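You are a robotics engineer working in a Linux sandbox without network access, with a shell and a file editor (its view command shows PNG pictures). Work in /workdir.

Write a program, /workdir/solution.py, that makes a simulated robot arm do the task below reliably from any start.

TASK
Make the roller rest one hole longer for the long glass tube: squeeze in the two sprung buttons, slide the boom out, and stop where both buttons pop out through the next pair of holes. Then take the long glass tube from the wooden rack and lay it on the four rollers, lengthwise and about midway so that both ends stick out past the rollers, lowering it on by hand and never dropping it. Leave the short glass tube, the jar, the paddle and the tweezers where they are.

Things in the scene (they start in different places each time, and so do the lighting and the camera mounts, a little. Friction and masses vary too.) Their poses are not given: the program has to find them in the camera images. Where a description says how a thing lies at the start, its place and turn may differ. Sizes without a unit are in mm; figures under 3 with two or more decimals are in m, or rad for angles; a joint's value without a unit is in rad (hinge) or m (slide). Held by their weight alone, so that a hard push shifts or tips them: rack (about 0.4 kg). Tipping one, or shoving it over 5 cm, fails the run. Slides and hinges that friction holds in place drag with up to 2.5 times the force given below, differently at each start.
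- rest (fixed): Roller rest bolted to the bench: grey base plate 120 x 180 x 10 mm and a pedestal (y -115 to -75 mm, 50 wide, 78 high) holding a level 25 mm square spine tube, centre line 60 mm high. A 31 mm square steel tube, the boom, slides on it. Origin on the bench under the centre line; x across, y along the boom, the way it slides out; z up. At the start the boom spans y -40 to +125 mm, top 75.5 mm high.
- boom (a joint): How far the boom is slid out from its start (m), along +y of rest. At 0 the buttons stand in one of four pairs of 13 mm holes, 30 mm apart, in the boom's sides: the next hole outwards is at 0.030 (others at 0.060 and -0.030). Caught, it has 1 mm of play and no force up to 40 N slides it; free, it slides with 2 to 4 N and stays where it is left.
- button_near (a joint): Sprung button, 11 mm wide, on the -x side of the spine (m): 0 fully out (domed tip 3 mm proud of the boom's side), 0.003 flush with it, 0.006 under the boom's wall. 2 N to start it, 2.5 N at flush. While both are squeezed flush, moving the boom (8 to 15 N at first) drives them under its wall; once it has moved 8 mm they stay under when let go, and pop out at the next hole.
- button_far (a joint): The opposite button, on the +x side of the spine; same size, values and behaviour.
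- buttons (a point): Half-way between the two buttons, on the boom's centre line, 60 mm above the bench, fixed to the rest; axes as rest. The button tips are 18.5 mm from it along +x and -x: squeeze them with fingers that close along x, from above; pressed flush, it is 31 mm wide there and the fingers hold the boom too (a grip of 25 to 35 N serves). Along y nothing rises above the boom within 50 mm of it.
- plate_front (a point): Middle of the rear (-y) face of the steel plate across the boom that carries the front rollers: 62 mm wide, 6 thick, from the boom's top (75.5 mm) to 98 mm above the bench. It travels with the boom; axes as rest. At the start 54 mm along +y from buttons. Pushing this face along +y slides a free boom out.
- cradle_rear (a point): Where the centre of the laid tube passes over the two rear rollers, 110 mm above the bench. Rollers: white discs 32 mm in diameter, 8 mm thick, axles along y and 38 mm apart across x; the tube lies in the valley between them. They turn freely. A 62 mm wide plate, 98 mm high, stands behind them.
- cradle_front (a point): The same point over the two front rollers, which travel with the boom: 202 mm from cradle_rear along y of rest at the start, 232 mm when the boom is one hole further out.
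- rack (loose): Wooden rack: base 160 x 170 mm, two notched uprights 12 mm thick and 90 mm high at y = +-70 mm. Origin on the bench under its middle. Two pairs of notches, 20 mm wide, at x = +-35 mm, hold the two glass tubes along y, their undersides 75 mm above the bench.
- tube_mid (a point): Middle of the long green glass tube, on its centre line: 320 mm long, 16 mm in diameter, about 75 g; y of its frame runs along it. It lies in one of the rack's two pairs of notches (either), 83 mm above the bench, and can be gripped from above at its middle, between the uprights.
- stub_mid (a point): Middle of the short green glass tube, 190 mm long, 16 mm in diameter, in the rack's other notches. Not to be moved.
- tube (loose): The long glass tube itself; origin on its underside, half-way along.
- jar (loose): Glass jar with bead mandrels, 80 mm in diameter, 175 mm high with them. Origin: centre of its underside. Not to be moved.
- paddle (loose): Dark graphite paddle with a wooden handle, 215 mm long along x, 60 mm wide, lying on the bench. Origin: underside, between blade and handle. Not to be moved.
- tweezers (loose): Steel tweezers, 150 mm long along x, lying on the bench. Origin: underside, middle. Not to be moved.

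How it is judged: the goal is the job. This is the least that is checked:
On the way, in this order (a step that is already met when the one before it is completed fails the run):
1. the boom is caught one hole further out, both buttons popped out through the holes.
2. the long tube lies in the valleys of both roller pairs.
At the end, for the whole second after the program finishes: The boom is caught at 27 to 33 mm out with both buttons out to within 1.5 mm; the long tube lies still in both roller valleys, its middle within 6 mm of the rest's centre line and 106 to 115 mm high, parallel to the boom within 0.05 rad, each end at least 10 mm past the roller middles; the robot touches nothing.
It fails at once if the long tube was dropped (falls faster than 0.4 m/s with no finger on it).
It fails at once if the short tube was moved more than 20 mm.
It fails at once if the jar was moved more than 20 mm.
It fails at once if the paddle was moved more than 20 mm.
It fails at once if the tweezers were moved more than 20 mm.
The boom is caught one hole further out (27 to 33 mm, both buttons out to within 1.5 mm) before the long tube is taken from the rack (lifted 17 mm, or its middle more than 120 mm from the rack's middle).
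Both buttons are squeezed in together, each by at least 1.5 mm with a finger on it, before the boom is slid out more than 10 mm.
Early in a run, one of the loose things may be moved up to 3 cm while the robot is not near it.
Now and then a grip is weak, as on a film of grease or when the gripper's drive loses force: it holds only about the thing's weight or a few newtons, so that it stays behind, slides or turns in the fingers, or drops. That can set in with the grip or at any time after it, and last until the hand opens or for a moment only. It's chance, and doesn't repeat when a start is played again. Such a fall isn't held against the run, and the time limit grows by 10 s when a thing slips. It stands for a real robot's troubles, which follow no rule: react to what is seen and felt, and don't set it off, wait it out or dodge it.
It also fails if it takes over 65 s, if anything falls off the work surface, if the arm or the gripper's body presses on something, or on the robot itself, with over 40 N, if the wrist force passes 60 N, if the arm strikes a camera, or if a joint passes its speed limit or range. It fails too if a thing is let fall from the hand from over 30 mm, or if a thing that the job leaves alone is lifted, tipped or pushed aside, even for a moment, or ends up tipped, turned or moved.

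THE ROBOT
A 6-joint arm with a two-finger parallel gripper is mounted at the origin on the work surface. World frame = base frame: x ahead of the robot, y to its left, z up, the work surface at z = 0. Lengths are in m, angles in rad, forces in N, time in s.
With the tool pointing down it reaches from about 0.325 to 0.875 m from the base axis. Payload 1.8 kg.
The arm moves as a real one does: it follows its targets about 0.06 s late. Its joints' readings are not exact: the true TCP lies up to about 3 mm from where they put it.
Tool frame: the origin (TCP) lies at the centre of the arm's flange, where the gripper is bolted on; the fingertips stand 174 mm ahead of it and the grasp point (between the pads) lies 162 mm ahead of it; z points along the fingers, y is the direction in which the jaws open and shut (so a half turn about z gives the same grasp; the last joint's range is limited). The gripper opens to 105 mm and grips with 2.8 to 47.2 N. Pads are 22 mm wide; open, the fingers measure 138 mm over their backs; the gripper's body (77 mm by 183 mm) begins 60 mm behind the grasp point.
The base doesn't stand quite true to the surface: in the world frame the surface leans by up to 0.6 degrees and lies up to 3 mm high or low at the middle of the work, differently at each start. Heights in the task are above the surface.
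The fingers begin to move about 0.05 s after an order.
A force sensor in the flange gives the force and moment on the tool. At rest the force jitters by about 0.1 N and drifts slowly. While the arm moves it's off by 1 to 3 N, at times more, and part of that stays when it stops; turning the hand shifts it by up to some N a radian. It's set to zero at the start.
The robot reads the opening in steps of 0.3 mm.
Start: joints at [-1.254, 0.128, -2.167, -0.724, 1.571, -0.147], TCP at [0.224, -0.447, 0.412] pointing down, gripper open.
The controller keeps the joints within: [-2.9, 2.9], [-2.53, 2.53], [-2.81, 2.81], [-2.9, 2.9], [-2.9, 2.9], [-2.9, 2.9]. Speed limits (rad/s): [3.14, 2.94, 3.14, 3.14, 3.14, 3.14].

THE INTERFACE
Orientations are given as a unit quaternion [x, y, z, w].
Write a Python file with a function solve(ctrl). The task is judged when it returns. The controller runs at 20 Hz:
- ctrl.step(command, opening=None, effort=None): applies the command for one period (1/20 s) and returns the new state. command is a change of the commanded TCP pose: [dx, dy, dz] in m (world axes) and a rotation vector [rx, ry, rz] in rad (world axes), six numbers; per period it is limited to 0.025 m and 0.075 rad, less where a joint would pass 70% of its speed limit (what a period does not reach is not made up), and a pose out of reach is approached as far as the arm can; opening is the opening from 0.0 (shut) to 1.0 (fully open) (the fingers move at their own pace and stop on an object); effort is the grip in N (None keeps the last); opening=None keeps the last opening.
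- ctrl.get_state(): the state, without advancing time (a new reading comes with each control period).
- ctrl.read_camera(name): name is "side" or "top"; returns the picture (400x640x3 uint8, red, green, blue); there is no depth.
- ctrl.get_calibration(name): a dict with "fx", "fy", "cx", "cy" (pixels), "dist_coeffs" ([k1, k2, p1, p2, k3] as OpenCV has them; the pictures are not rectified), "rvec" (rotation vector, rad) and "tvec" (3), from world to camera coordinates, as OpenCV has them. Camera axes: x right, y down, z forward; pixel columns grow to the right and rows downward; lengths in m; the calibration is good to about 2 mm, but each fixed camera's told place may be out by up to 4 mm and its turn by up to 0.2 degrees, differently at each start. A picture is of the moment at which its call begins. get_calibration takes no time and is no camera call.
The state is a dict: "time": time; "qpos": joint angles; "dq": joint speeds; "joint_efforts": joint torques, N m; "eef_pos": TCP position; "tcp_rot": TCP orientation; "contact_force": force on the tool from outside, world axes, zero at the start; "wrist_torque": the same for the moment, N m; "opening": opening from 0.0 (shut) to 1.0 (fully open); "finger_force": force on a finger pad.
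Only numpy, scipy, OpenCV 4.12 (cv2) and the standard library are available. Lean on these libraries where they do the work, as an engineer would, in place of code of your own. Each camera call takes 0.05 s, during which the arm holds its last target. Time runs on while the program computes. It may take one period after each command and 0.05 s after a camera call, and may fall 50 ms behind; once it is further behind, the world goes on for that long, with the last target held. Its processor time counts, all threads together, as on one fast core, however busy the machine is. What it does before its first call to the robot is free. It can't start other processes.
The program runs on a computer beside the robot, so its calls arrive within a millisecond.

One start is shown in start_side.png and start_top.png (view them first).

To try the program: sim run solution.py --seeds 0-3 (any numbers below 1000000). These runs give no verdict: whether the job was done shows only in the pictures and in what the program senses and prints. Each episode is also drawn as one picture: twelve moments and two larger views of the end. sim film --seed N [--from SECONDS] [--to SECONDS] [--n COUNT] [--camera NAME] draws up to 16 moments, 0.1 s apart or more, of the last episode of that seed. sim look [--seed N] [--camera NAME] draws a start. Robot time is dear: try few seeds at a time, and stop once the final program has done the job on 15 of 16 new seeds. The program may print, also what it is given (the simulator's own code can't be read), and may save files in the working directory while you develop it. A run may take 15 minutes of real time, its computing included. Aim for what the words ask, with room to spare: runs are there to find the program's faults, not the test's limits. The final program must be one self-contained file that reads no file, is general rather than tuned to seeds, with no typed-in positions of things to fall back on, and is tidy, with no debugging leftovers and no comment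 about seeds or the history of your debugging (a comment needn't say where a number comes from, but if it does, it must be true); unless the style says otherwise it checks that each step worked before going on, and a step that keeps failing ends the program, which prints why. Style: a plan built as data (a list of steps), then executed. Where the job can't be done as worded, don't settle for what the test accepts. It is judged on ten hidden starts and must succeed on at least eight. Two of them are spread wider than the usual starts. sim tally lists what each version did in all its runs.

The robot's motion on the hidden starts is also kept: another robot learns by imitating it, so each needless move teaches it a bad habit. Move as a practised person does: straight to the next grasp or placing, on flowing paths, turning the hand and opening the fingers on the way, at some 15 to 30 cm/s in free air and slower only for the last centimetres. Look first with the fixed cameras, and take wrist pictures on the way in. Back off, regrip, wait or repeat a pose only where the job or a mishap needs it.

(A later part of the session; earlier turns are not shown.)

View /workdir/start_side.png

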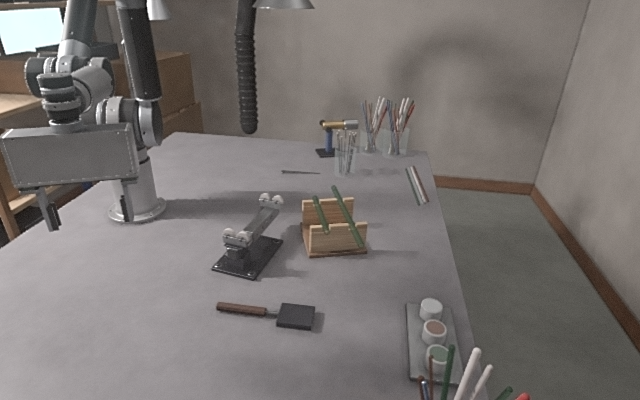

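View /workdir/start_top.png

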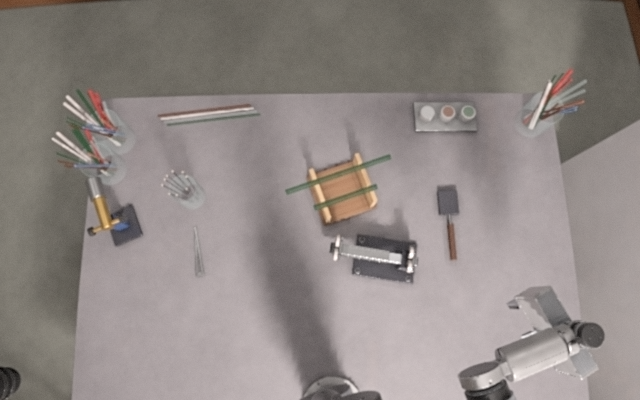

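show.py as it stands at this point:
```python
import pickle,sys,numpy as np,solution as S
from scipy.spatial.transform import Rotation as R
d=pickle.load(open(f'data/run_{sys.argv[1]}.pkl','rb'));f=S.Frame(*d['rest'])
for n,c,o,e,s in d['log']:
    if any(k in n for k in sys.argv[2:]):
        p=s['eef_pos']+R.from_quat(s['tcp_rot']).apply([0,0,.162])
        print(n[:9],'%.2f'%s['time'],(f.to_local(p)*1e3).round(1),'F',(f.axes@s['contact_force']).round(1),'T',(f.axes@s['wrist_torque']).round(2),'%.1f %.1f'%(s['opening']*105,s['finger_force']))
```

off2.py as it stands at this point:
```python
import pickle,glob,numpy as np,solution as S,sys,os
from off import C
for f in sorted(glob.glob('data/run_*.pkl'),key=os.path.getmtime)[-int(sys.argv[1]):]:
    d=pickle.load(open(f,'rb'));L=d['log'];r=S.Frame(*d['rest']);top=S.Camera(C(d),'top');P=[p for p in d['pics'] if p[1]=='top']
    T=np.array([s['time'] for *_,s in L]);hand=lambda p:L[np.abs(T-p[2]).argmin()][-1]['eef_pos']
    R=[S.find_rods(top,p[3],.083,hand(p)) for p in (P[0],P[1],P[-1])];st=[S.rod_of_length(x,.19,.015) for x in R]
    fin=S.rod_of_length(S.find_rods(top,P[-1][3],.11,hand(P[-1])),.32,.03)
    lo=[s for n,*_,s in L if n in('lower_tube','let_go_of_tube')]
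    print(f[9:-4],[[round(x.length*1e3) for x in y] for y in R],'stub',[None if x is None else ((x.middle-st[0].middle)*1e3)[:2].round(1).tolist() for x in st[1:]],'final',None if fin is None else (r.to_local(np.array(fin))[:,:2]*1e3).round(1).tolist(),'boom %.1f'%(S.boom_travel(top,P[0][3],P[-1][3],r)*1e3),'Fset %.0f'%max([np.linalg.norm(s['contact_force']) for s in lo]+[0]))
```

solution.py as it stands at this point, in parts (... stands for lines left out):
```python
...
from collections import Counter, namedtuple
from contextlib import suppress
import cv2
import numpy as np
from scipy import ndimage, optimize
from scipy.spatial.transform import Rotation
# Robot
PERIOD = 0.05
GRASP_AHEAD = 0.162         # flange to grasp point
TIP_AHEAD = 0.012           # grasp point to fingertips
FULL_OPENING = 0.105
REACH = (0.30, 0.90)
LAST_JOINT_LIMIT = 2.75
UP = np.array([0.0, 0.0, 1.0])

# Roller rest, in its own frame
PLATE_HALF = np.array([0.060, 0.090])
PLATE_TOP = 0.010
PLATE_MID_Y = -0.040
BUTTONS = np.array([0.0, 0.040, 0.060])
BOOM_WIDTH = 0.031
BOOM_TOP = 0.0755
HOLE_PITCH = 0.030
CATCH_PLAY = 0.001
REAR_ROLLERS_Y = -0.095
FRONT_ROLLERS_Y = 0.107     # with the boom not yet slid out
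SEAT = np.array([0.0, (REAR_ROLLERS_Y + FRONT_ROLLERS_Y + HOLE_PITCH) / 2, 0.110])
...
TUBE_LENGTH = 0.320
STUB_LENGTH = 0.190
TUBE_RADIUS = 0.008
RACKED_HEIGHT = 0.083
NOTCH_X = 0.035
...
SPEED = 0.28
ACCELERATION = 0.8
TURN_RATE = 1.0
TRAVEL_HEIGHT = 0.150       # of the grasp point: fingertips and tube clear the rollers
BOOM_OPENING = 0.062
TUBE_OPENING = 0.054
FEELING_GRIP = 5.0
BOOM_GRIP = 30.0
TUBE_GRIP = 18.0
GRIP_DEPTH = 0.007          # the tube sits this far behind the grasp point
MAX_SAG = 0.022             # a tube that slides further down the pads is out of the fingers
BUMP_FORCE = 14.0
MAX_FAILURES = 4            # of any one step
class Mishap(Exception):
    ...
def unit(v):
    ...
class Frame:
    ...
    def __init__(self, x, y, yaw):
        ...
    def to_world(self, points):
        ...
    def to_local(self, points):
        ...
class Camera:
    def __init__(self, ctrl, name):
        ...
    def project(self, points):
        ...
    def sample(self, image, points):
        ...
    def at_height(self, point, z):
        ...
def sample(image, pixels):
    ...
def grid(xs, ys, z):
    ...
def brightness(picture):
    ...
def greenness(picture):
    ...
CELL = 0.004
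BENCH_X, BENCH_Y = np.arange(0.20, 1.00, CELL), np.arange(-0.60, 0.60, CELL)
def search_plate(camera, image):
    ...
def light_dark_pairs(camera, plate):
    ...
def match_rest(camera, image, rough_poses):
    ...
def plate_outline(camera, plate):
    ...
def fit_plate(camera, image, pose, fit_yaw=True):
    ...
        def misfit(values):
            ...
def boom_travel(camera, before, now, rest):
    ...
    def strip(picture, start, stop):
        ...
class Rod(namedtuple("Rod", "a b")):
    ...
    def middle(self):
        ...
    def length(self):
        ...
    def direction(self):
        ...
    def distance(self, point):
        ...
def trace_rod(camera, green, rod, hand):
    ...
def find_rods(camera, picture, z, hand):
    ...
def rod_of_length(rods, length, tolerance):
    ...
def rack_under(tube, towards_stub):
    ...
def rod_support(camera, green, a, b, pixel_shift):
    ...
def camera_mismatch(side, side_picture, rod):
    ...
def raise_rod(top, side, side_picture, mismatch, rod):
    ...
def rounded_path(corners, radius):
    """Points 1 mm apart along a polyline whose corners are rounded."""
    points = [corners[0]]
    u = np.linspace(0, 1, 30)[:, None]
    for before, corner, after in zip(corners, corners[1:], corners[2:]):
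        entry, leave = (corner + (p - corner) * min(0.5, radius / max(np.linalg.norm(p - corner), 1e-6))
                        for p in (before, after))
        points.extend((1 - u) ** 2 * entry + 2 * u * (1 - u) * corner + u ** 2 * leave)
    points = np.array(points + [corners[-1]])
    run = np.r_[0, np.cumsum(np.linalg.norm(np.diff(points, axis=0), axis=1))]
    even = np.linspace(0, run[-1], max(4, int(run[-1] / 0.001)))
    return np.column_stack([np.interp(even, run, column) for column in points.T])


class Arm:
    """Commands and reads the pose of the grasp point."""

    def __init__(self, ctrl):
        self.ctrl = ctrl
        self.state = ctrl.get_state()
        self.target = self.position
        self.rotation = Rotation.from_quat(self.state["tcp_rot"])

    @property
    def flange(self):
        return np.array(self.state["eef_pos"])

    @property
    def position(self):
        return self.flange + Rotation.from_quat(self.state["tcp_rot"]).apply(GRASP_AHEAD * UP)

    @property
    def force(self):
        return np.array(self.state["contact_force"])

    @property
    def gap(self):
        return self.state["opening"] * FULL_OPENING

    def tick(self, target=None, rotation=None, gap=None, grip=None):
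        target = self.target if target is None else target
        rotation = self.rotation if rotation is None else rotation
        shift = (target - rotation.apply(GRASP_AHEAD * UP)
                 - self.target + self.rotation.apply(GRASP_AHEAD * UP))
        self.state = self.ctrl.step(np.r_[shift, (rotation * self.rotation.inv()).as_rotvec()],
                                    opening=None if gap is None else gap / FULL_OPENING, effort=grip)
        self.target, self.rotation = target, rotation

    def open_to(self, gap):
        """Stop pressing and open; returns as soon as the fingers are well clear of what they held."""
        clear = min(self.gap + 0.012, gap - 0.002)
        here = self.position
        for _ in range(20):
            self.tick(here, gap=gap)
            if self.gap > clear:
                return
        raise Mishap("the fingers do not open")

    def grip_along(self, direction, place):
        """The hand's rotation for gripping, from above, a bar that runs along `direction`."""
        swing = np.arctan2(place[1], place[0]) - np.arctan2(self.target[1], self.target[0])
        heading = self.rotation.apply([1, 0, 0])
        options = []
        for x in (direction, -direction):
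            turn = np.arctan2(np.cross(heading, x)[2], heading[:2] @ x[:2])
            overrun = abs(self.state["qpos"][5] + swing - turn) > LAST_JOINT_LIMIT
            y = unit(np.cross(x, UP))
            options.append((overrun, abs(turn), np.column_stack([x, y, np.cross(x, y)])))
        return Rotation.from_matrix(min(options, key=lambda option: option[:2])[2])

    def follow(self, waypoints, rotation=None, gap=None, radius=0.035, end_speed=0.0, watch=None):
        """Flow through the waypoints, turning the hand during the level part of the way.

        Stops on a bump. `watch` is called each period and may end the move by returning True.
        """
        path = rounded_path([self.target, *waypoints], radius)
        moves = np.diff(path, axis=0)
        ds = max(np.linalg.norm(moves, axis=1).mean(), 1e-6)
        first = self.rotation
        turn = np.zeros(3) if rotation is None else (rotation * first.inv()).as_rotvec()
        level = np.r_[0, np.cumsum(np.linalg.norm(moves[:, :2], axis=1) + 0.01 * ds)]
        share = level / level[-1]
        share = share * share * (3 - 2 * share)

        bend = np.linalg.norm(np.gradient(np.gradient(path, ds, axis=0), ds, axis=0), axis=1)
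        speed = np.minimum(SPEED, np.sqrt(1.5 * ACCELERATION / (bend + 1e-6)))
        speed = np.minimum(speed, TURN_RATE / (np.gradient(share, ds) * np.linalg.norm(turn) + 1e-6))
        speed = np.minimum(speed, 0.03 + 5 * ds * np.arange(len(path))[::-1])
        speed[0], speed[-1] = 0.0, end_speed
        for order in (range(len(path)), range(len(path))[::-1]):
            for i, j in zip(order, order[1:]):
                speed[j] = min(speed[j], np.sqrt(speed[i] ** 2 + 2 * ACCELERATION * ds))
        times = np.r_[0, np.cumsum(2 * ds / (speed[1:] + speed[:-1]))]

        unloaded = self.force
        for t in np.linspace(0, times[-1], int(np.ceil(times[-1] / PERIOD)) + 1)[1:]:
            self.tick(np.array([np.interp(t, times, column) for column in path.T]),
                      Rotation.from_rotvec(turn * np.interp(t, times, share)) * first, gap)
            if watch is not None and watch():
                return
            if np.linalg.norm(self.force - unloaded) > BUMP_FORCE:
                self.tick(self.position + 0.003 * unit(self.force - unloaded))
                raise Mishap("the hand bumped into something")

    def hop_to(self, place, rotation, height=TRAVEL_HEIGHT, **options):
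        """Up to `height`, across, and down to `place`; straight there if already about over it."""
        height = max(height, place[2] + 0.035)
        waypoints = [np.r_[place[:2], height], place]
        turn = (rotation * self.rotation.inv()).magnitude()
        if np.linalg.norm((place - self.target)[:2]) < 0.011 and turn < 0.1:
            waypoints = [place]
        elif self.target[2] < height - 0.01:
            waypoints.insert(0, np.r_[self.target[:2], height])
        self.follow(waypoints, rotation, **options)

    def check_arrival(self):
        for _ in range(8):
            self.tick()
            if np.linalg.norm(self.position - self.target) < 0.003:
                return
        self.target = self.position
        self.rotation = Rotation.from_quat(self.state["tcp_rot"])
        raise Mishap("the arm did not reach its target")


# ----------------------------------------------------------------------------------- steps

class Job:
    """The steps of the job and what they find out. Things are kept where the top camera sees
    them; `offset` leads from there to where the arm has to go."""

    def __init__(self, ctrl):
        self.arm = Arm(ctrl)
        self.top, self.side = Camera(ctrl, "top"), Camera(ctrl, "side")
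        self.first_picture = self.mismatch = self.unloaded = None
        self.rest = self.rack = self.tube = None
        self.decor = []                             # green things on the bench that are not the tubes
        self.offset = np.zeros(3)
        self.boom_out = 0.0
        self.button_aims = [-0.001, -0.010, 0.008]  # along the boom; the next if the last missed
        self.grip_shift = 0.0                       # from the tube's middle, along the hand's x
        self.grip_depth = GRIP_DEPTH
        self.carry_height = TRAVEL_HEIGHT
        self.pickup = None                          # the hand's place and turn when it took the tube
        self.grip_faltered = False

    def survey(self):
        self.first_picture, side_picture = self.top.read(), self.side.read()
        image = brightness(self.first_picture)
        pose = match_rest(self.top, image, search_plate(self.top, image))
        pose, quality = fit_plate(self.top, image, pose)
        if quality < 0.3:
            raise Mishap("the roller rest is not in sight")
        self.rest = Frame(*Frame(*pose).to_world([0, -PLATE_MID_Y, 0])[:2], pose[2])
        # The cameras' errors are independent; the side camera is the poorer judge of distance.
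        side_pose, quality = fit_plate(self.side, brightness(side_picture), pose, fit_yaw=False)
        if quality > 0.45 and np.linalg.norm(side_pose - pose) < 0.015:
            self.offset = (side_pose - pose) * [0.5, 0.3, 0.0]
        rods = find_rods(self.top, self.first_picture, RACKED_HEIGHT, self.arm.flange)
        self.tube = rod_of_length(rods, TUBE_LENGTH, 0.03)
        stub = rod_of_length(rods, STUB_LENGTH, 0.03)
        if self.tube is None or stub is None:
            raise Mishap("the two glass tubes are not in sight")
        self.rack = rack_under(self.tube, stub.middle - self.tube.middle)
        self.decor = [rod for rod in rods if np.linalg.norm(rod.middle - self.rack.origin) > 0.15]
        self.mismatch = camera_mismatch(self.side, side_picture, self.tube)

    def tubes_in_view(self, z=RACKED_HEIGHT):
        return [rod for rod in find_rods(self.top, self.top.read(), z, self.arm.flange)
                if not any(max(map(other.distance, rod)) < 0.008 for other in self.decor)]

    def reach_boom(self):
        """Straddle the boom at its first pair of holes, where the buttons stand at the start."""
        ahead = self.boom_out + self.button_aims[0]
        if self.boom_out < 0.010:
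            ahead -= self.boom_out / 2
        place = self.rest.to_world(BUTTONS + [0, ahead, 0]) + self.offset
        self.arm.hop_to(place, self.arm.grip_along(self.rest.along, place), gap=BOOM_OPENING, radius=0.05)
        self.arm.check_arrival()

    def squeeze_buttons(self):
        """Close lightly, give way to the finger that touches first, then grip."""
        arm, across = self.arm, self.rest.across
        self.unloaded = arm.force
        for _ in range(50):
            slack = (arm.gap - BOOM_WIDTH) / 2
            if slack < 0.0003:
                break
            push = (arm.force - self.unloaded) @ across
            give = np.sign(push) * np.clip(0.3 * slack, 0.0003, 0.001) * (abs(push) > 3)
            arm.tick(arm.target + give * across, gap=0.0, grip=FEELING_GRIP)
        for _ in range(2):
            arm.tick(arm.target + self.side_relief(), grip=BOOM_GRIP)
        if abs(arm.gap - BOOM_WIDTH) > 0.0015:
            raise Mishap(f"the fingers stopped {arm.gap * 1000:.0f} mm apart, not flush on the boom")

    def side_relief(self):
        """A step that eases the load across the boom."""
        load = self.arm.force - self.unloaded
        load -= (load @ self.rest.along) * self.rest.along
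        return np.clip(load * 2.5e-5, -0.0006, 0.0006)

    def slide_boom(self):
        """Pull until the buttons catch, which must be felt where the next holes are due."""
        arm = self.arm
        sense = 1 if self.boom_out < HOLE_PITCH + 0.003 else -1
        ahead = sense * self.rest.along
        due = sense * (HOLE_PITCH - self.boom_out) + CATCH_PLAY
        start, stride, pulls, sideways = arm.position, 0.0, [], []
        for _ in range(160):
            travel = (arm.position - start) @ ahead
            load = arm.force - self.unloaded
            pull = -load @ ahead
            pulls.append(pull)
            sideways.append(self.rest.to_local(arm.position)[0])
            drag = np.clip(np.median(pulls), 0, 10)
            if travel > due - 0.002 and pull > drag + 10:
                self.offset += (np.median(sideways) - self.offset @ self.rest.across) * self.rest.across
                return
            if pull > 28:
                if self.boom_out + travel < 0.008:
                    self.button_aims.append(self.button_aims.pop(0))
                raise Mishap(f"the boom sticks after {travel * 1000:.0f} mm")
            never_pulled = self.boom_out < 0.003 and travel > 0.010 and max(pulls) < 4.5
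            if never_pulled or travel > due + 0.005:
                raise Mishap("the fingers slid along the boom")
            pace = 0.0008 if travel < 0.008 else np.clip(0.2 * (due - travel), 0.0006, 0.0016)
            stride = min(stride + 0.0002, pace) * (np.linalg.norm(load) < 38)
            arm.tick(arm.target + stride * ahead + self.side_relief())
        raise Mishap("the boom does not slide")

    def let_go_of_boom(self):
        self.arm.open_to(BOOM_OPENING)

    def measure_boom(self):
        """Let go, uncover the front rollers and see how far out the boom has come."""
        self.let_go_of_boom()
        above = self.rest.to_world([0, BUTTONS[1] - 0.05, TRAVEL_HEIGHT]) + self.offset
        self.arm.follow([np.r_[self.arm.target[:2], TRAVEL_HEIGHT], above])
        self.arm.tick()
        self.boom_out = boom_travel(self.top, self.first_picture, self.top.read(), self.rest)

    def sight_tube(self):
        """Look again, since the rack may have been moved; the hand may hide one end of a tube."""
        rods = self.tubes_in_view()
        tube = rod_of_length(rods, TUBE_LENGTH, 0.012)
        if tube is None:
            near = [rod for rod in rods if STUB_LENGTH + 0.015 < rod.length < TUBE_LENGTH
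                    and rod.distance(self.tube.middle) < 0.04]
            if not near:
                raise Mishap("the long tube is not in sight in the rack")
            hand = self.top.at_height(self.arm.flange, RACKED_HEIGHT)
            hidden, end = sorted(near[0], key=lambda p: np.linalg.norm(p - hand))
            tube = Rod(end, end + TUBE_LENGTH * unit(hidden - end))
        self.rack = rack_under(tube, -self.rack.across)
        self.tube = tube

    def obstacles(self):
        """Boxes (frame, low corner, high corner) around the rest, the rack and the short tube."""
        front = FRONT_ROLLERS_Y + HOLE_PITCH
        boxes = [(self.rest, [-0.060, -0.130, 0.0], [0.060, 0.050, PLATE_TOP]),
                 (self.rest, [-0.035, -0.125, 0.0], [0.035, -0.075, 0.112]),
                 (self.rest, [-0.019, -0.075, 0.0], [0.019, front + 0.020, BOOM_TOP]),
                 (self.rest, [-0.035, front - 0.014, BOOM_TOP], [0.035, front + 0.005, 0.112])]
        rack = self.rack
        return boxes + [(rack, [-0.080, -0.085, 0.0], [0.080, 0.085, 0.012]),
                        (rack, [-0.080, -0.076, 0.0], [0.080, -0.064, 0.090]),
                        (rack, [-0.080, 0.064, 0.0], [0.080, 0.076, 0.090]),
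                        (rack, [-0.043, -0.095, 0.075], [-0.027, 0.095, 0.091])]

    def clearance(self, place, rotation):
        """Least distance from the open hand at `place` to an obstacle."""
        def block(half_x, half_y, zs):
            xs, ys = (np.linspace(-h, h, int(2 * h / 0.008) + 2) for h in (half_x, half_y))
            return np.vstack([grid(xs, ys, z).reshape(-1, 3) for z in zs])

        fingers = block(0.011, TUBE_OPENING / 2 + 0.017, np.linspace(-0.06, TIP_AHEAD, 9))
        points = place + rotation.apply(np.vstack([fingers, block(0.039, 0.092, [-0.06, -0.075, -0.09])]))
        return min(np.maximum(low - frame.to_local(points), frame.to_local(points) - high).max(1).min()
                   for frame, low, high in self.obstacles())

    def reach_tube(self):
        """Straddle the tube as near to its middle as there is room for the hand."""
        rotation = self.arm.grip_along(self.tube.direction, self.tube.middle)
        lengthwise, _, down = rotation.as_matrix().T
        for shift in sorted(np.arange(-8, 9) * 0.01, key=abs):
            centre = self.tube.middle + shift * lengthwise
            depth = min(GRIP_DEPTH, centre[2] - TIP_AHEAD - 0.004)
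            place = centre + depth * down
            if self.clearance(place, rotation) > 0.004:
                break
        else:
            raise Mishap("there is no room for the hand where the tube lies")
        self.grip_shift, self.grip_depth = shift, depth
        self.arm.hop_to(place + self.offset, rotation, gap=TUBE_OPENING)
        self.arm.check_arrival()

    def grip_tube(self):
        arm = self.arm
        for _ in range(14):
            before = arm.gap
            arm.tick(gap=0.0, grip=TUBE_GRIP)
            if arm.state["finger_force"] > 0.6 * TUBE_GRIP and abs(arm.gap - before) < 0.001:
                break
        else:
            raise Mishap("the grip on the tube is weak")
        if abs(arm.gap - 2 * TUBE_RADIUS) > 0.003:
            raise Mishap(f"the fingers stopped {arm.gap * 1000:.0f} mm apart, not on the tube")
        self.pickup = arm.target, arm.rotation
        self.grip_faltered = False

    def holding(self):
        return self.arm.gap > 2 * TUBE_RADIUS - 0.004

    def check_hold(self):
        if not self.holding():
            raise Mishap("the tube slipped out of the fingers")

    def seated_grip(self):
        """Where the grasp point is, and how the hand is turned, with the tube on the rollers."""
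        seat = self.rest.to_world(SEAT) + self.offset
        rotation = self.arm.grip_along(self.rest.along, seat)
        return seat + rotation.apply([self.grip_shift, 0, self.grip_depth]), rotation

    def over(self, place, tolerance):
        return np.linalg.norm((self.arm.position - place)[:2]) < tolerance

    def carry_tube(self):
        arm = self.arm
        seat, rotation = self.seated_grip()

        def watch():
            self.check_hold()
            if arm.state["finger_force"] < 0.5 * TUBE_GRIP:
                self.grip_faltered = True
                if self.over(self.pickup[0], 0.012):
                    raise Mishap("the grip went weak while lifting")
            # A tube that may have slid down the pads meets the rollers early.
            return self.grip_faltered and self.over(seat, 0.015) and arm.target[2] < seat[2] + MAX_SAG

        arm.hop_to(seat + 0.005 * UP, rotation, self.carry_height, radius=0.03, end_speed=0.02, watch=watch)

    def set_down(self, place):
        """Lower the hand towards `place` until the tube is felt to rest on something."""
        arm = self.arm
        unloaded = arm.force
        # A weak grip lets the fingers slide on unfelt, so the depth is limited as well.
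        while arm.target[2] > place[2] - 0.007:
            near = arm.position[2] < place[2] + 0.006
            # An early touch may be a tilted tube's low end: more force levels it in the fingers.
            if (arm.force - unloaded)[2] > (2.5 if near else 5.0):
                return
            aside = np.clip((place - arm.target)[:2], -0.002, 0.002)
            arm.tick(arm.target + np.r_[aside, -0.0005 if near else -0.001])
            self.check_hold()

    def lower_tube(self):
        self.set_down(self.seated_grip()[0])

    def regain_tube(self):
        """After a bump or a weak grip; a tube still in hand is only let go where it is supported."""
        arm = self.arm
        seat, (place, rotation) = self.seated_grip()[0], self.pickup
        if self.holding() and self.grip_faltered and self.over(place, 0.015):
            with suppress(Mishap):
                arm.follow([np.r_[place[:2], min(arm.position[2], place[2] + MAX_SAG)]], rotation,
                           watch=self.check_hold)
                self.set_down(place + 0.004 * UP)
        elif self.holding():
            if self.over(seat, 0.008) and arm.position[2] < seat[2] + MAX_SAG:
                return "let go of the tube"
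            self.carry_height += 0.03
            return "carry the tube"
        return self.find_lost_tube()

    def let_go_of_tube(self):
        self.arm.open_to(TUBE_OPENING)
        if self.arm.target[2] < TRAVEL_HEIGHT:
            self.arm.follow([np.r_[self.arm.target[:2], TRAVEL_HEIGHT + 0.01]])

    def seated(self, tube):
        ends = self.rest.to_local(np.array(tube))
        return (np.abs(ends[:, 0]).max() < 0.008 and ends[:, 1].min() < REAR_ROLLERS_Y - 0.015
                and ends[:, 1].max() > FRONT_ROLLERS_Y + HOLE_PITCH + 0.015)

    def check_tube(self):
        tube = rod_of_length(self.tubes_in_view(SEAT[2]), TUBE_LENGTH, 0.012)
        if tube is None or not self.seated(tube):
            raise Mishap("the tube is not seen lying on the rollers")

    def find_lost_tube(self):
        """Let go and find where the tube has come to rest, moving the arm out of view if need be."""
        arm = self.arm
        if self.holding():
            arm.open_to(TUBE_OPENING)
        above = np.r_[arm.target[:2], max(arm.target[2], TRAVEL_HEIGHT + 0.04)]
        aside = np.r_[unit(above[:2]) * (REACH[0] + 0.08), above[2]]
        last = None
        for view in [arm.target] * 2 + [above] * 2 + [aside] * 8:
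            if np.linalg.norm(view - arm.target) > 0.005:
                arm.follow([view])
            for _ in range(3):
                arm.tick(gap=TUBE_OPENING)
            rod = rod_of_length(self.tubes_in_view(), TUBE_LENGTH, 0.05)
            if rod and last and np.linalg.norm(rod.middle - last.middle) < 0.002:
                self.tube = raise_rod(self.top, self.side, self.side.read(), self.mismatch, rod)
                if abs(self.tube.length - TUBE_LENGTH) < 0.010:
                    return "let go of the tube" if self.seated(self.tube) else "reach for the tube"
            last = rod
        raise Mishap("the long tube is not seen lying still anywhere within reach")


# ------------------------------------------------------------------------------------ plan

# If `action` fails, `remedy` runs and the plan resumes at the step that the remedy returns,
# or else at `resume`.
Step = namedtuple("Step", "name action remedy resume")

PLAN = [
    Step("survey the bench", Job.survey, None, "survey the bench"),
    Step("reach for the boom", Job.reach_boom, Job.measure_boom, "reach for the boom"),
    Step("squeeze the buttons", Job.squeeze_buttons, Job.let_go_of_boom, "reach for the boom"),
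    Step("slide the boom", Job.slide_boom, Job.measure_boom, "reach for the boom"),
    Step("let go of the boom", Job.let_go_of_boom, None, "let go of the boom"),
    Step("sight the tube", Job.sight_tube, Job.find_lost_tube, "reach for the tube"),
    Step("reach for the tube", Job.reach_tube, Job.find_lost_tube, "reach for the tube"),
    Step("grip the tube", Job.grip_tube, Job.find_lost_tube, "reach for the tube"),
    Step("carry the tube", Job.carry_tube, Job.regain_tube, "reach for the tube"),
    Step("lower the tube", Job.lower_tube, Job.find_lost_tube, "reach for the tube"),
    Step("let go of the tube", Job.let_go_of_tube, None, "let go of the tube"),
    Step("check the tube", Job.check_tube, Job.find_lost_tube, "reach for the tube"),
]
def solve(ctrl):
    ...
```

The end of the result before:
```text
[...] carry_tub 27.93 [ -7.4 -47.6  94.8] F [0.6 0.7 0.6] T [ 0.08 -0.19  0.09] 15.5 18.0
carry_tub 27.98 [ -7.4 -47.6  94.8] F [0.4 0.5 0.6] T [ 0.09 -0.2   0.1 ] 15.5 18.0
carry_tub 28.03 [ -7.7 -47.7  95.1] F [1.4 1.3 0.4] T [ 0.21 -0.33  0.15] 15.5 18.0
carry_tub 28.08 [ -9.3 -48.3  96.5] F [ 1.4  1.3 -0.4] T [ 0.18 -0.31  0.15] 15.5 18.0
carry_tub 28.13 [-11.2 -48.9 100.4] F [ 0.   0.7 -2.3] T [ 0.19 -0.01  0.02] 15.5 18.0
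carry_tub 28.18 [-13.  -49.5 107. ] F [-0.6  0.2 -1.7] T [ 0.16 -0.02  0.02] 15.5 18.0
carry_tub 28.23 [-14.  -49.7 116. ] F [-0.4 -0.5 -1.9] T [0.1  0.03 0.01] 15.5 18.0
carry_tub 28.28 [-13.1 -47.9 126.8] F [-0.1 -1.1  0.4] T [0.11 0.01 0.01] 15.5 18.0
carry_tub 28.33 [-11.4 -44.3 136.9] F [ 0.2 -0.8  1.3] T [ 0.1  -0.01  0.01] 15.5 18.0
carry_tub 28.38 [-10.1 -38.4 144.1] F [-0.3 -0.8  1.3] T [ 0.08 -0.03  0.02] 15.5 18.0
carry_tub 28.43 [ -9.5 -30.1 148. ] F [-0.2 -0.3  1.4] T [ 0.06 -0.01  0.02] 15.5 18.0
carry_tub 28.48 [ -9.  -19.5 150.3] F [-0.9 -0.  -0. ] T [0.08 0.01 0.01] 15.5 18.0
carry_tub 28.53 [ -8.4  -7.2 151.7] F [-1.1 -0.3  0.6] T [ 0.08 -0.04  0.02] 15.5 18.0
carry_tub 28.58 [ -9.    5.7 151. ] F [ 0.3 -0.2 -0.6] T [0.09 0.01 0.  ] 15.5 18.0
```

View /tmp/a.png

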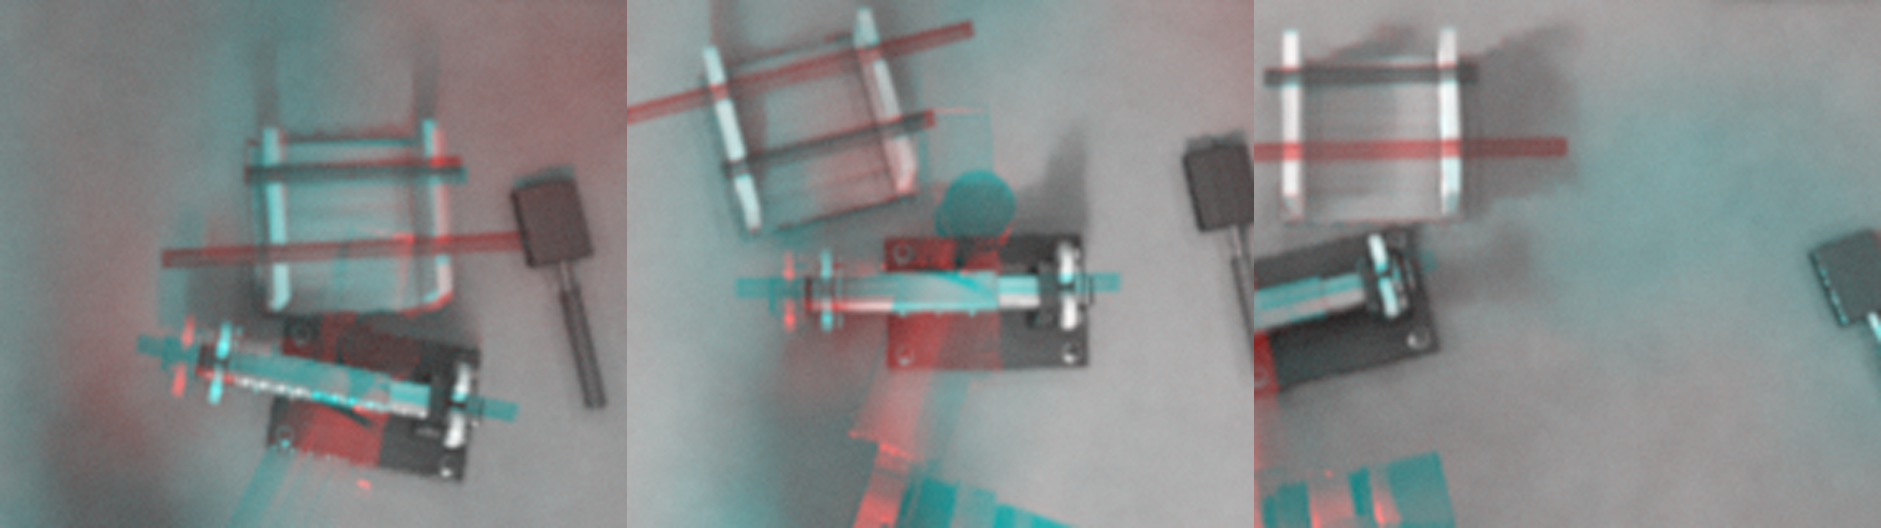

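```bash
cd /workdir; cat > lift.py <<'E'
import pickle,glob,numpy as np,os,sys
from scipy.spatial.transform import Rotation as R
np.set_printoptions(linewidth=200,suppress=True)
for f in sorted(glob.glob('data/run_*.pkl'),key=os.path.getmtime)[-int(sys.argv[1]):]:
    L=pickle.load(open(f,'rb'))['log'];i=[n for n,*_ in L].index('carry_tube')
    P=np.array([s['eef_pos']+R.from_quat(s['tcp_rot']).apply([0,0,.162]) for *_,s in L[i-1:i+15]]);r=P[0,:2]/np.linalg.norm(P[0,:2]);d=(P-P[0])*1e3
    zs=[.5,1,2,4,7,10,14,18];z=np.maximum.accumulate(d[:,2])
    print(f[9:-4].rjust(7),'r %.2f'%np.linalg.norm(P[0,:2]),'rad',np.interp(zs,z,d[:,:2]@r).round(1),'tan',np.interp([4,14],z,d[:,:2]@[-r[1],r[0]]).round(1),'Fgrip %.1f'%((L[i-1][-1]['contact_force']-L[i-6][-1]['contact_force'])[:2]@r))
    if len(sys.argv)>2 and f[9:-4]==sys.argv[2]:
        Q=np.array([s['qpos'] for *_,s in L[i-1:i+9]]);print(Q[0]);print(((Q-Q[0])*1e3).round(1));print((np.cumsum([c for _,c,*_ in L[i:i+9]],0)*1e3).round(1)[:,:3].T)
E
python3 lift.py 20 50527
```

View /workdir/pics/part_0_12.png

```text
 478877 r 0.64 rad [-0.5 -1.  -1.6 -2.2 -2.9 -3.2 -3.6 -4.1] tan [0.1 0.2] Fgrip 0.3
 286996 r 0.68 rad [-0.4 -0.9 -1.4 -2.1 -2.7 -3.  -3.2 -3.1] tan [0.2 0.3] Fgrip 0.2
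 690910 r 0.69 rad [-0.6 -1.1 -1.6 -2.4 -2.8 -3.1 -3.5 -3.8] tan [0.1 0.2] Fgrip 0.2
 161924 r 0.62 rad [-0.6 -1.2 -1.6 -2.2 -2.8 -3.1 -3.5 -4. ] tan [0.2 0.3] Fgrip 0.1
  18070 r 0.69 rad [-0.5 -1.1 -1.5 -2.2 -2.7 -3.  -3.3 -3.4] tan [0.2 0.3] Fgrip -0.3
 201172 r 0.66 rad [-0.6 -1.2 -1.6 -2.3 -2.9 -3.1 -3.5 -3.9] tan [0.2 0.4] Fgrip 0.2
 720385 r 0.67 rad [-0.5 -1.  -1.4 -2.1 -2.7 -2.9 -3.2 -3.2] tan [0.2 0.3] Fgrip 0.3
 608707 r 0.67 rad [-0.6 -1.3 -1.7 -2.3 -2.9 -3.2 -3.6 -4. ] tan [0.2 0.3] Fgrip -0.2
  50527 r 0.55 rad [-0.8 -1.5 -1.9 -2.4 -3.  -3.4 -4.  -4.5] tan [0.3 0.5] Fgrip 0.2
[-0.41130535  0.65369461 -2.16629858 -1.2516892   1.5697245   1.08145508]
[[   0.     0.     0.     0.     0.     0. ]
 [  -0.     0.2    0.1   -0.1    0.    -0. ]
 [  -0.     0.2    0.1   -0.1    0.    -0. ]
 [  -0.1   -0.9    0.     2.     0.1    0. ]
 [  -0.    -8.3   -0.1   16.3    0.2    0. ]
 [  -0.   -24.    -0.    36.6    0.1    0. ]
 [  -0.   -47.1    0.    62.4    0.1    0.4]
 [  -0.   -76.1    0.    93.7    0.1    0.5]
 [  -0.  -108.6    0.9  128.4    0.    -0.3]
 [  -0.3 -140.8    1.   156.1   -0.    -0.4]]
[[ 0.   0.   0.   0.   0.   0.  -0.2 -2.2 -6.1]
 [ 0.   0.   0.   0.   0.   0.   0.   0.5  1.3]
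 [ 1.   3.8  8.6 15.3 23.9 34.4 45.7 55.1 62.1]]
 446391 r 0.63 rad [-0.8 -1.5 -1.9 -2.6 -3.1 -3.4 -3.8 -4.3] tan [0.3 0.4] Fgrip -0.3
  35706 r 0.65 rad [-0.6 -1.3 -1.7 -2.3 -2.9 -3.2 -3.6 -3.8] tan [0.3 0.4] Fgrip 0.1
  38141 r 0.68 rad [-0.6 -1.2 -1.5 -2.2 -2.6 -2.8 -3.  -2.8] tan [0.2 0.2] Fgrip 0.1
 305392 r 0.63 rad [-0.9 -1.6 -1.9 -2.6 -3.1 -3.4 -3.7 -3.8] tan [0.6 0.7] Fgrip -0.0
 575915 r 0.55 rad [-0.5 -1.1 -1.8 -2.3 -2.9 -3.3 -3.8 -4.3] tan [0.2 0.4] Fgrip 0.5
```

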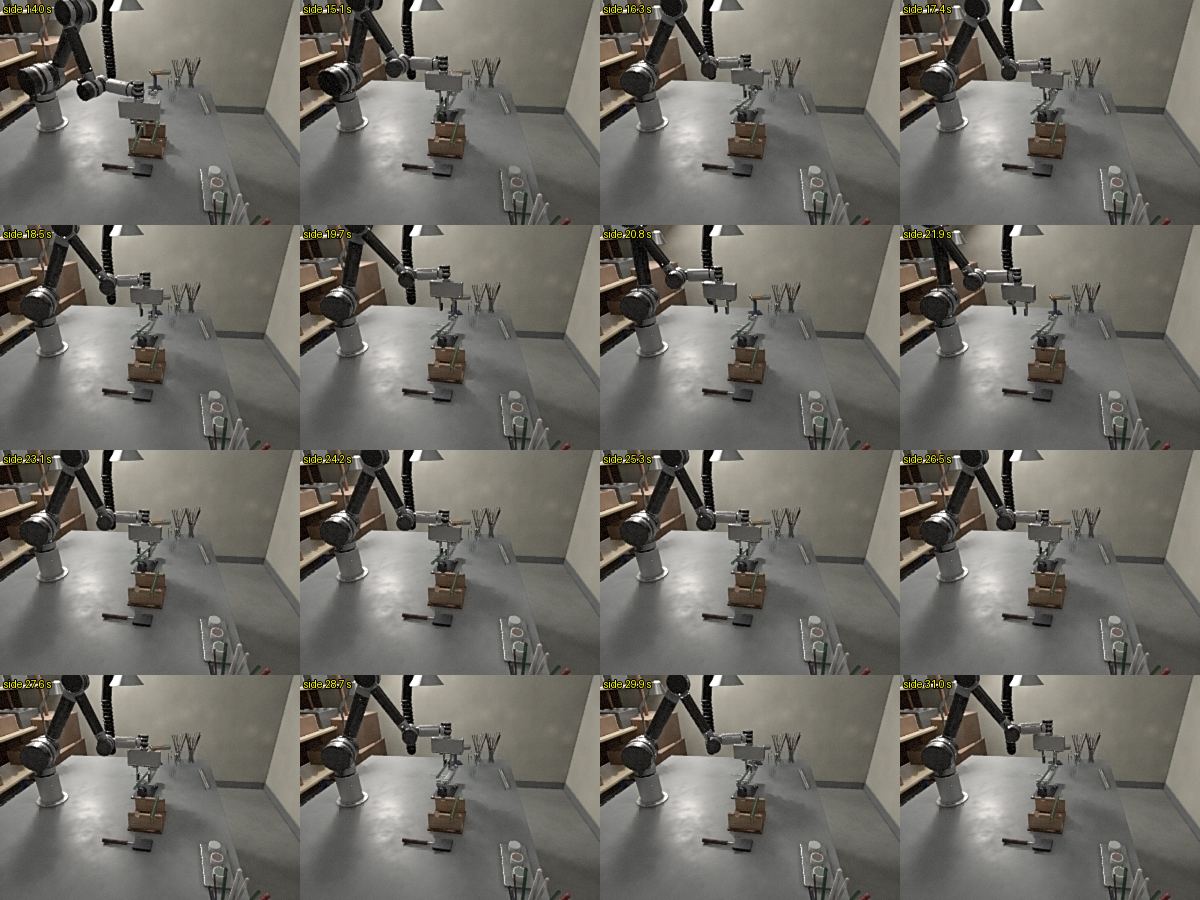

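```bash
cd /workdir; python3 - <<'E'
s=open('solution.py').read()
def rep(a,b):
    global s
    assert s.count(a)==1,(a,s.count(a)); s=s.replace(a,b)
rep('''    def grip_along(''','''    def lead_shoulder(self):
        """Before a lift: the shoulder sticks when it reverses, which would swing the fingers
        some 4 mm towards the base. A head start for it keeps the lift straight."""
        lead = Rotation.from_rotvec(SHOULDER_LEAD * unit(np.cross(self.target, UP)))
        self.tick(SHOULDER + lead.apply(self.target - SHOULDER), lead * self.rotation)

    def grip_along(''')
rep("UP = np.array([0.0, 0.0, 1.0])\n","UP = np.array([0.0, 0.0, 1.0])\nSHOULDER = 0.3 * UP         # roughly\nSHOULDER_LEAD = 0.011\n")
rep('''        arm.hop_to(seat + 0.005''','''        arm.lead_shoulder()
        arm.hop_to(seat + 0.005''')
rep('''        return self.arm.gap > 2 * TUBE_RADIUS - 0.004''','''        return abs(self.arm.gap - 2 * TUBE_RADIUS) < 0.003''')
rep("if abs(arm.gap - 2 * TUBE_RADIUS) > 0.003:","if not self.holding():")
rep('''        if self.holding():
            arm.open_to(TUBE_OPENING)
        above''','''        arm.open_to(TUBE_OPENING, relax=self.holding())
        above''')
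s=s.replace('''        arm.open_to(TUBE_OPENING, relax=self.holding())
''','''        if self.holding():
            arm.open_to(TUBE_OPENING)
''')
open('solution.py','w').write(s)
E
sed -i "s/,'boom %.1f'%(S.boom_travel(top,P\[0\]\[3\],P\[-1\]\[3\],r)\*1e3)/,'boom',bt(top,P,r)/; s/^for f in/def bt(top,P,r):\n    try:return round(S.boom_travel(top,P[0][3],P[-1][3],r)*1e3,1)\n    except S.Mishap:return None\nfor f in/" off2.py
cat > inj.txt <<'E'
def _inj(p,o,e):
    tag=int(abs(p.get_calibration('top')['tvec'][0])*1e7);n=p.step_name;k=p.n[n]
    K={259671:24,184746:22,608707:25}.get(tag)
    if K and n=='carry_tube' and p.n['regain_tube']==0:
        if K<k<K+4: return .022/.105,e
        if k>=K+4: return 0.,e
    return o,e
INJECT=_inj
E
cat solution.py wrap.txt inj.txt > devinj.py; sim run devinj.py --seeds 0; sim run devinj.py --seeds 15;  python3 lift.py 2; python3 off2.py 2
```

```text
seed 0: ran (15.11 s, 0.46 s of it while the program computed)
  peaks (forces smoothed over 0.04 s; joint_speed as a share of its limit): {'wrist_N': 26.1, 'joint_speed': 0.39}
  printed:
    carry the tube: the tube slipped out of the fingers
    stopped: no way to recover, the long tube is not seen lying still anywhere within reach
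    259671 survey@0.0 reach_boom@0.4 squeeze_buttons@3.2 slide_boom@3.8 let_go_of_boom@5.6 sight_tube@5.8 reach_tube@5.9 grip_tube@8.1 carry_tube@8.4 regain_tube@9.8
    offset [-5.4  1.5  0. ] boom 0.0
seed 0 drawn, picture: /workdir/pics/film_32_0.png
1 run
seed 15: ran (17.49 s, 0.39 s of it while the program computed)
  peaks (forces smoothed over 0.04 s; joint_speed as a share of its limit): {'wrist_N': 21.81, 'joint_speed': 0.37}
  printed:
    carry the tube: the tube slipped out of the fingers
    done: the boom is caught one hole further out and the tube lies on the rollers
    184746 survey@0.0 reach_boom@0.4 squeeze_buttons@3.9 slide_boom@4.4 let_go_of_boom@6.2 sight_tube@6.4 reach_tube@6.5 grip_tube@8.8 carry_tube@9.2 regain_tube@10.4 reach_tube@11.8 grip_tube@13.2 carry_tube@13.5 lower_tube@15.3 let_go_of_tube@15.4 check_tube@16.1
    offset [-1.  -1.1  0. ] boom 0.0
seed 15 drawn, picture: /workdir/pics/film_33_15.png
1 run
 259671 r 0.72 rad [0.1 0.2 0.5 1.  1.  0.7 0.3 0.2] tan [0.1 0.2] Fgrip -0.6
 184746 r 0.56 rad [ 0.1  0.3  0.7  1.2  1.   0.5 -0.1 -0.6] tan [0.  0.2] Fgrip 0.3
259671 [[319, 190, 280], [318, 190, 281], [189, 280, 86]] stub [[-0.1, 0.0], [1.0, 1.1]] final None boom 31.5 Fset 0
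184746 [[319, 191], [321, 192], [192, 329]] stub [[0.1, -0.1], [0.6, 0.8]] final [[2.4, -140.1], [-0.2, 180.9]] boom 32.0 Fset 23
```

```bash
cd /workdir; python3 show.py 184746 carry lower let_go_of_tube| tail -34 | head -22
```

View /workdir/pics/film_32_0.png

View /workdir/pics/film_33_15.png

```text
carry_tub 14.49 [108.6 -38.8 159.8] F [ 1.5 -1.3  0. ] T [-0.01 -0.01  0.02] 14.7 17.7
carry_tub 14.54 [ 96.2 -30.7 156.8] F [ 0.2 -2.4 -0.3] T [0.   0.07 0.03] 14.7 17.7
carry_tub 14.59 [ 84.5 -21.8 155. ] F [ 0.7 -1.5 -2. ] T [0.03 0.06 0.02] 14.7 17.7
carry_tub 14.64 [ 73.7 -12.6 154.5] F [ 1.3 -1.2 -1.5] T [0.04 0.04 0.01] 14.7 17.7
carry_tub 14.69 [ 63.1  -3.6 154.5] F [ 1.5 -0.3 -0.2] T [0.04 0.02 0.01] 14.7 17.7
carry_tub 14.74 [ 52.6   5.3 154.7] F [ 1.6 -2.2 -1. ] T [0.04 0.03 0.02] 14.7 17.7
carry_tub 14.79 [ 42.1  14.1 154.8] F [ 1.2 -1.5 -1.4] T [0.03 0.02 0.03] 14.7 17.7
carry_tub 14.84 [ 31.8  22.8 155. ] F [ 1.1 -0.4  0. ] T [0.07 0.07 0.02] 14.7 17.7
carry_tub 14.89 [ 22.5  30.7 155.1] F [ 0.2 -0.2  0.2] T [0.08 0.08 0.01] 14.7 17.7
carry_tub 14.94 [ 14.8  37.7 154.7] F [ 1.2 -0.5 -0.3] T [0.09 0.09 0.03] 14.7 17.7
carry_tub 14.99 [  9.1  43.2 153.9] F [0.9 0.3 0.1] T [0.1  0.11 0.01] 14.7 17.7
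carry_tub 15.04 [  5.7  47.1 152.3] F [0.4 0.1 0.7] T [0.09 0.1  0.02] 14.7 17.7
carry_tub 15.09 [  4.1  49.1 148.3] F [ 1.5 -0.2  0.7] T [0.08 0.08 0.02] 14.7 17.7
carry_tub 15.14 [  3.5  49.4 142.2] F [1.2 0.2 0.1] T [0.03 0.04 0.01] 14.7 17.7
carry_tub 15.19 [  3.   49.  135.8] F [ 1.3  0.1 -1.1] T [0.01 0.03 0.01] 14.7 17.7
carry_tub 15.24 [  2.4  48.8 130.4] F [ 0.7 -0.  -0.7] T [0.02 0.02 0.01] 14.7 17.7
carry_tub 15.29 [  1.9  48.5 126.2] F [ 1.  -0.8 -1. ] T [0.03 0.02 0.02] 14.7 17.7
carry_tub 15.34 [  1.5  48.3 123.2] F [ 1.  -0.2 -0.5] T [0.03 0.04 0.01] 14.7 17.7
lower_tub 15.39 [  0.9  48.4 121.3] F [-14.6  -3.4  17.5] T [-0.52  3.12 -0.02] 14.7 19.1
let_go_of 15.44 [ -0.3  48.6 119.9] F [-16.2  -1.1  12.3] T [-0.08  3.27  0.07] 14.7 18.8
let_go_of 15.49 [1.000e-01 4.860e+01 1.202e+02] F [ 0.2 -0.3  1.2] T [0.02 0.06 0.01] 18.8 0.0
let_go_of 15.54 [  0.2  48.6 120.5] F [ 0.6 -0.2  1.3] T [0.03 0.03 0.01] 26.4 0.0
```

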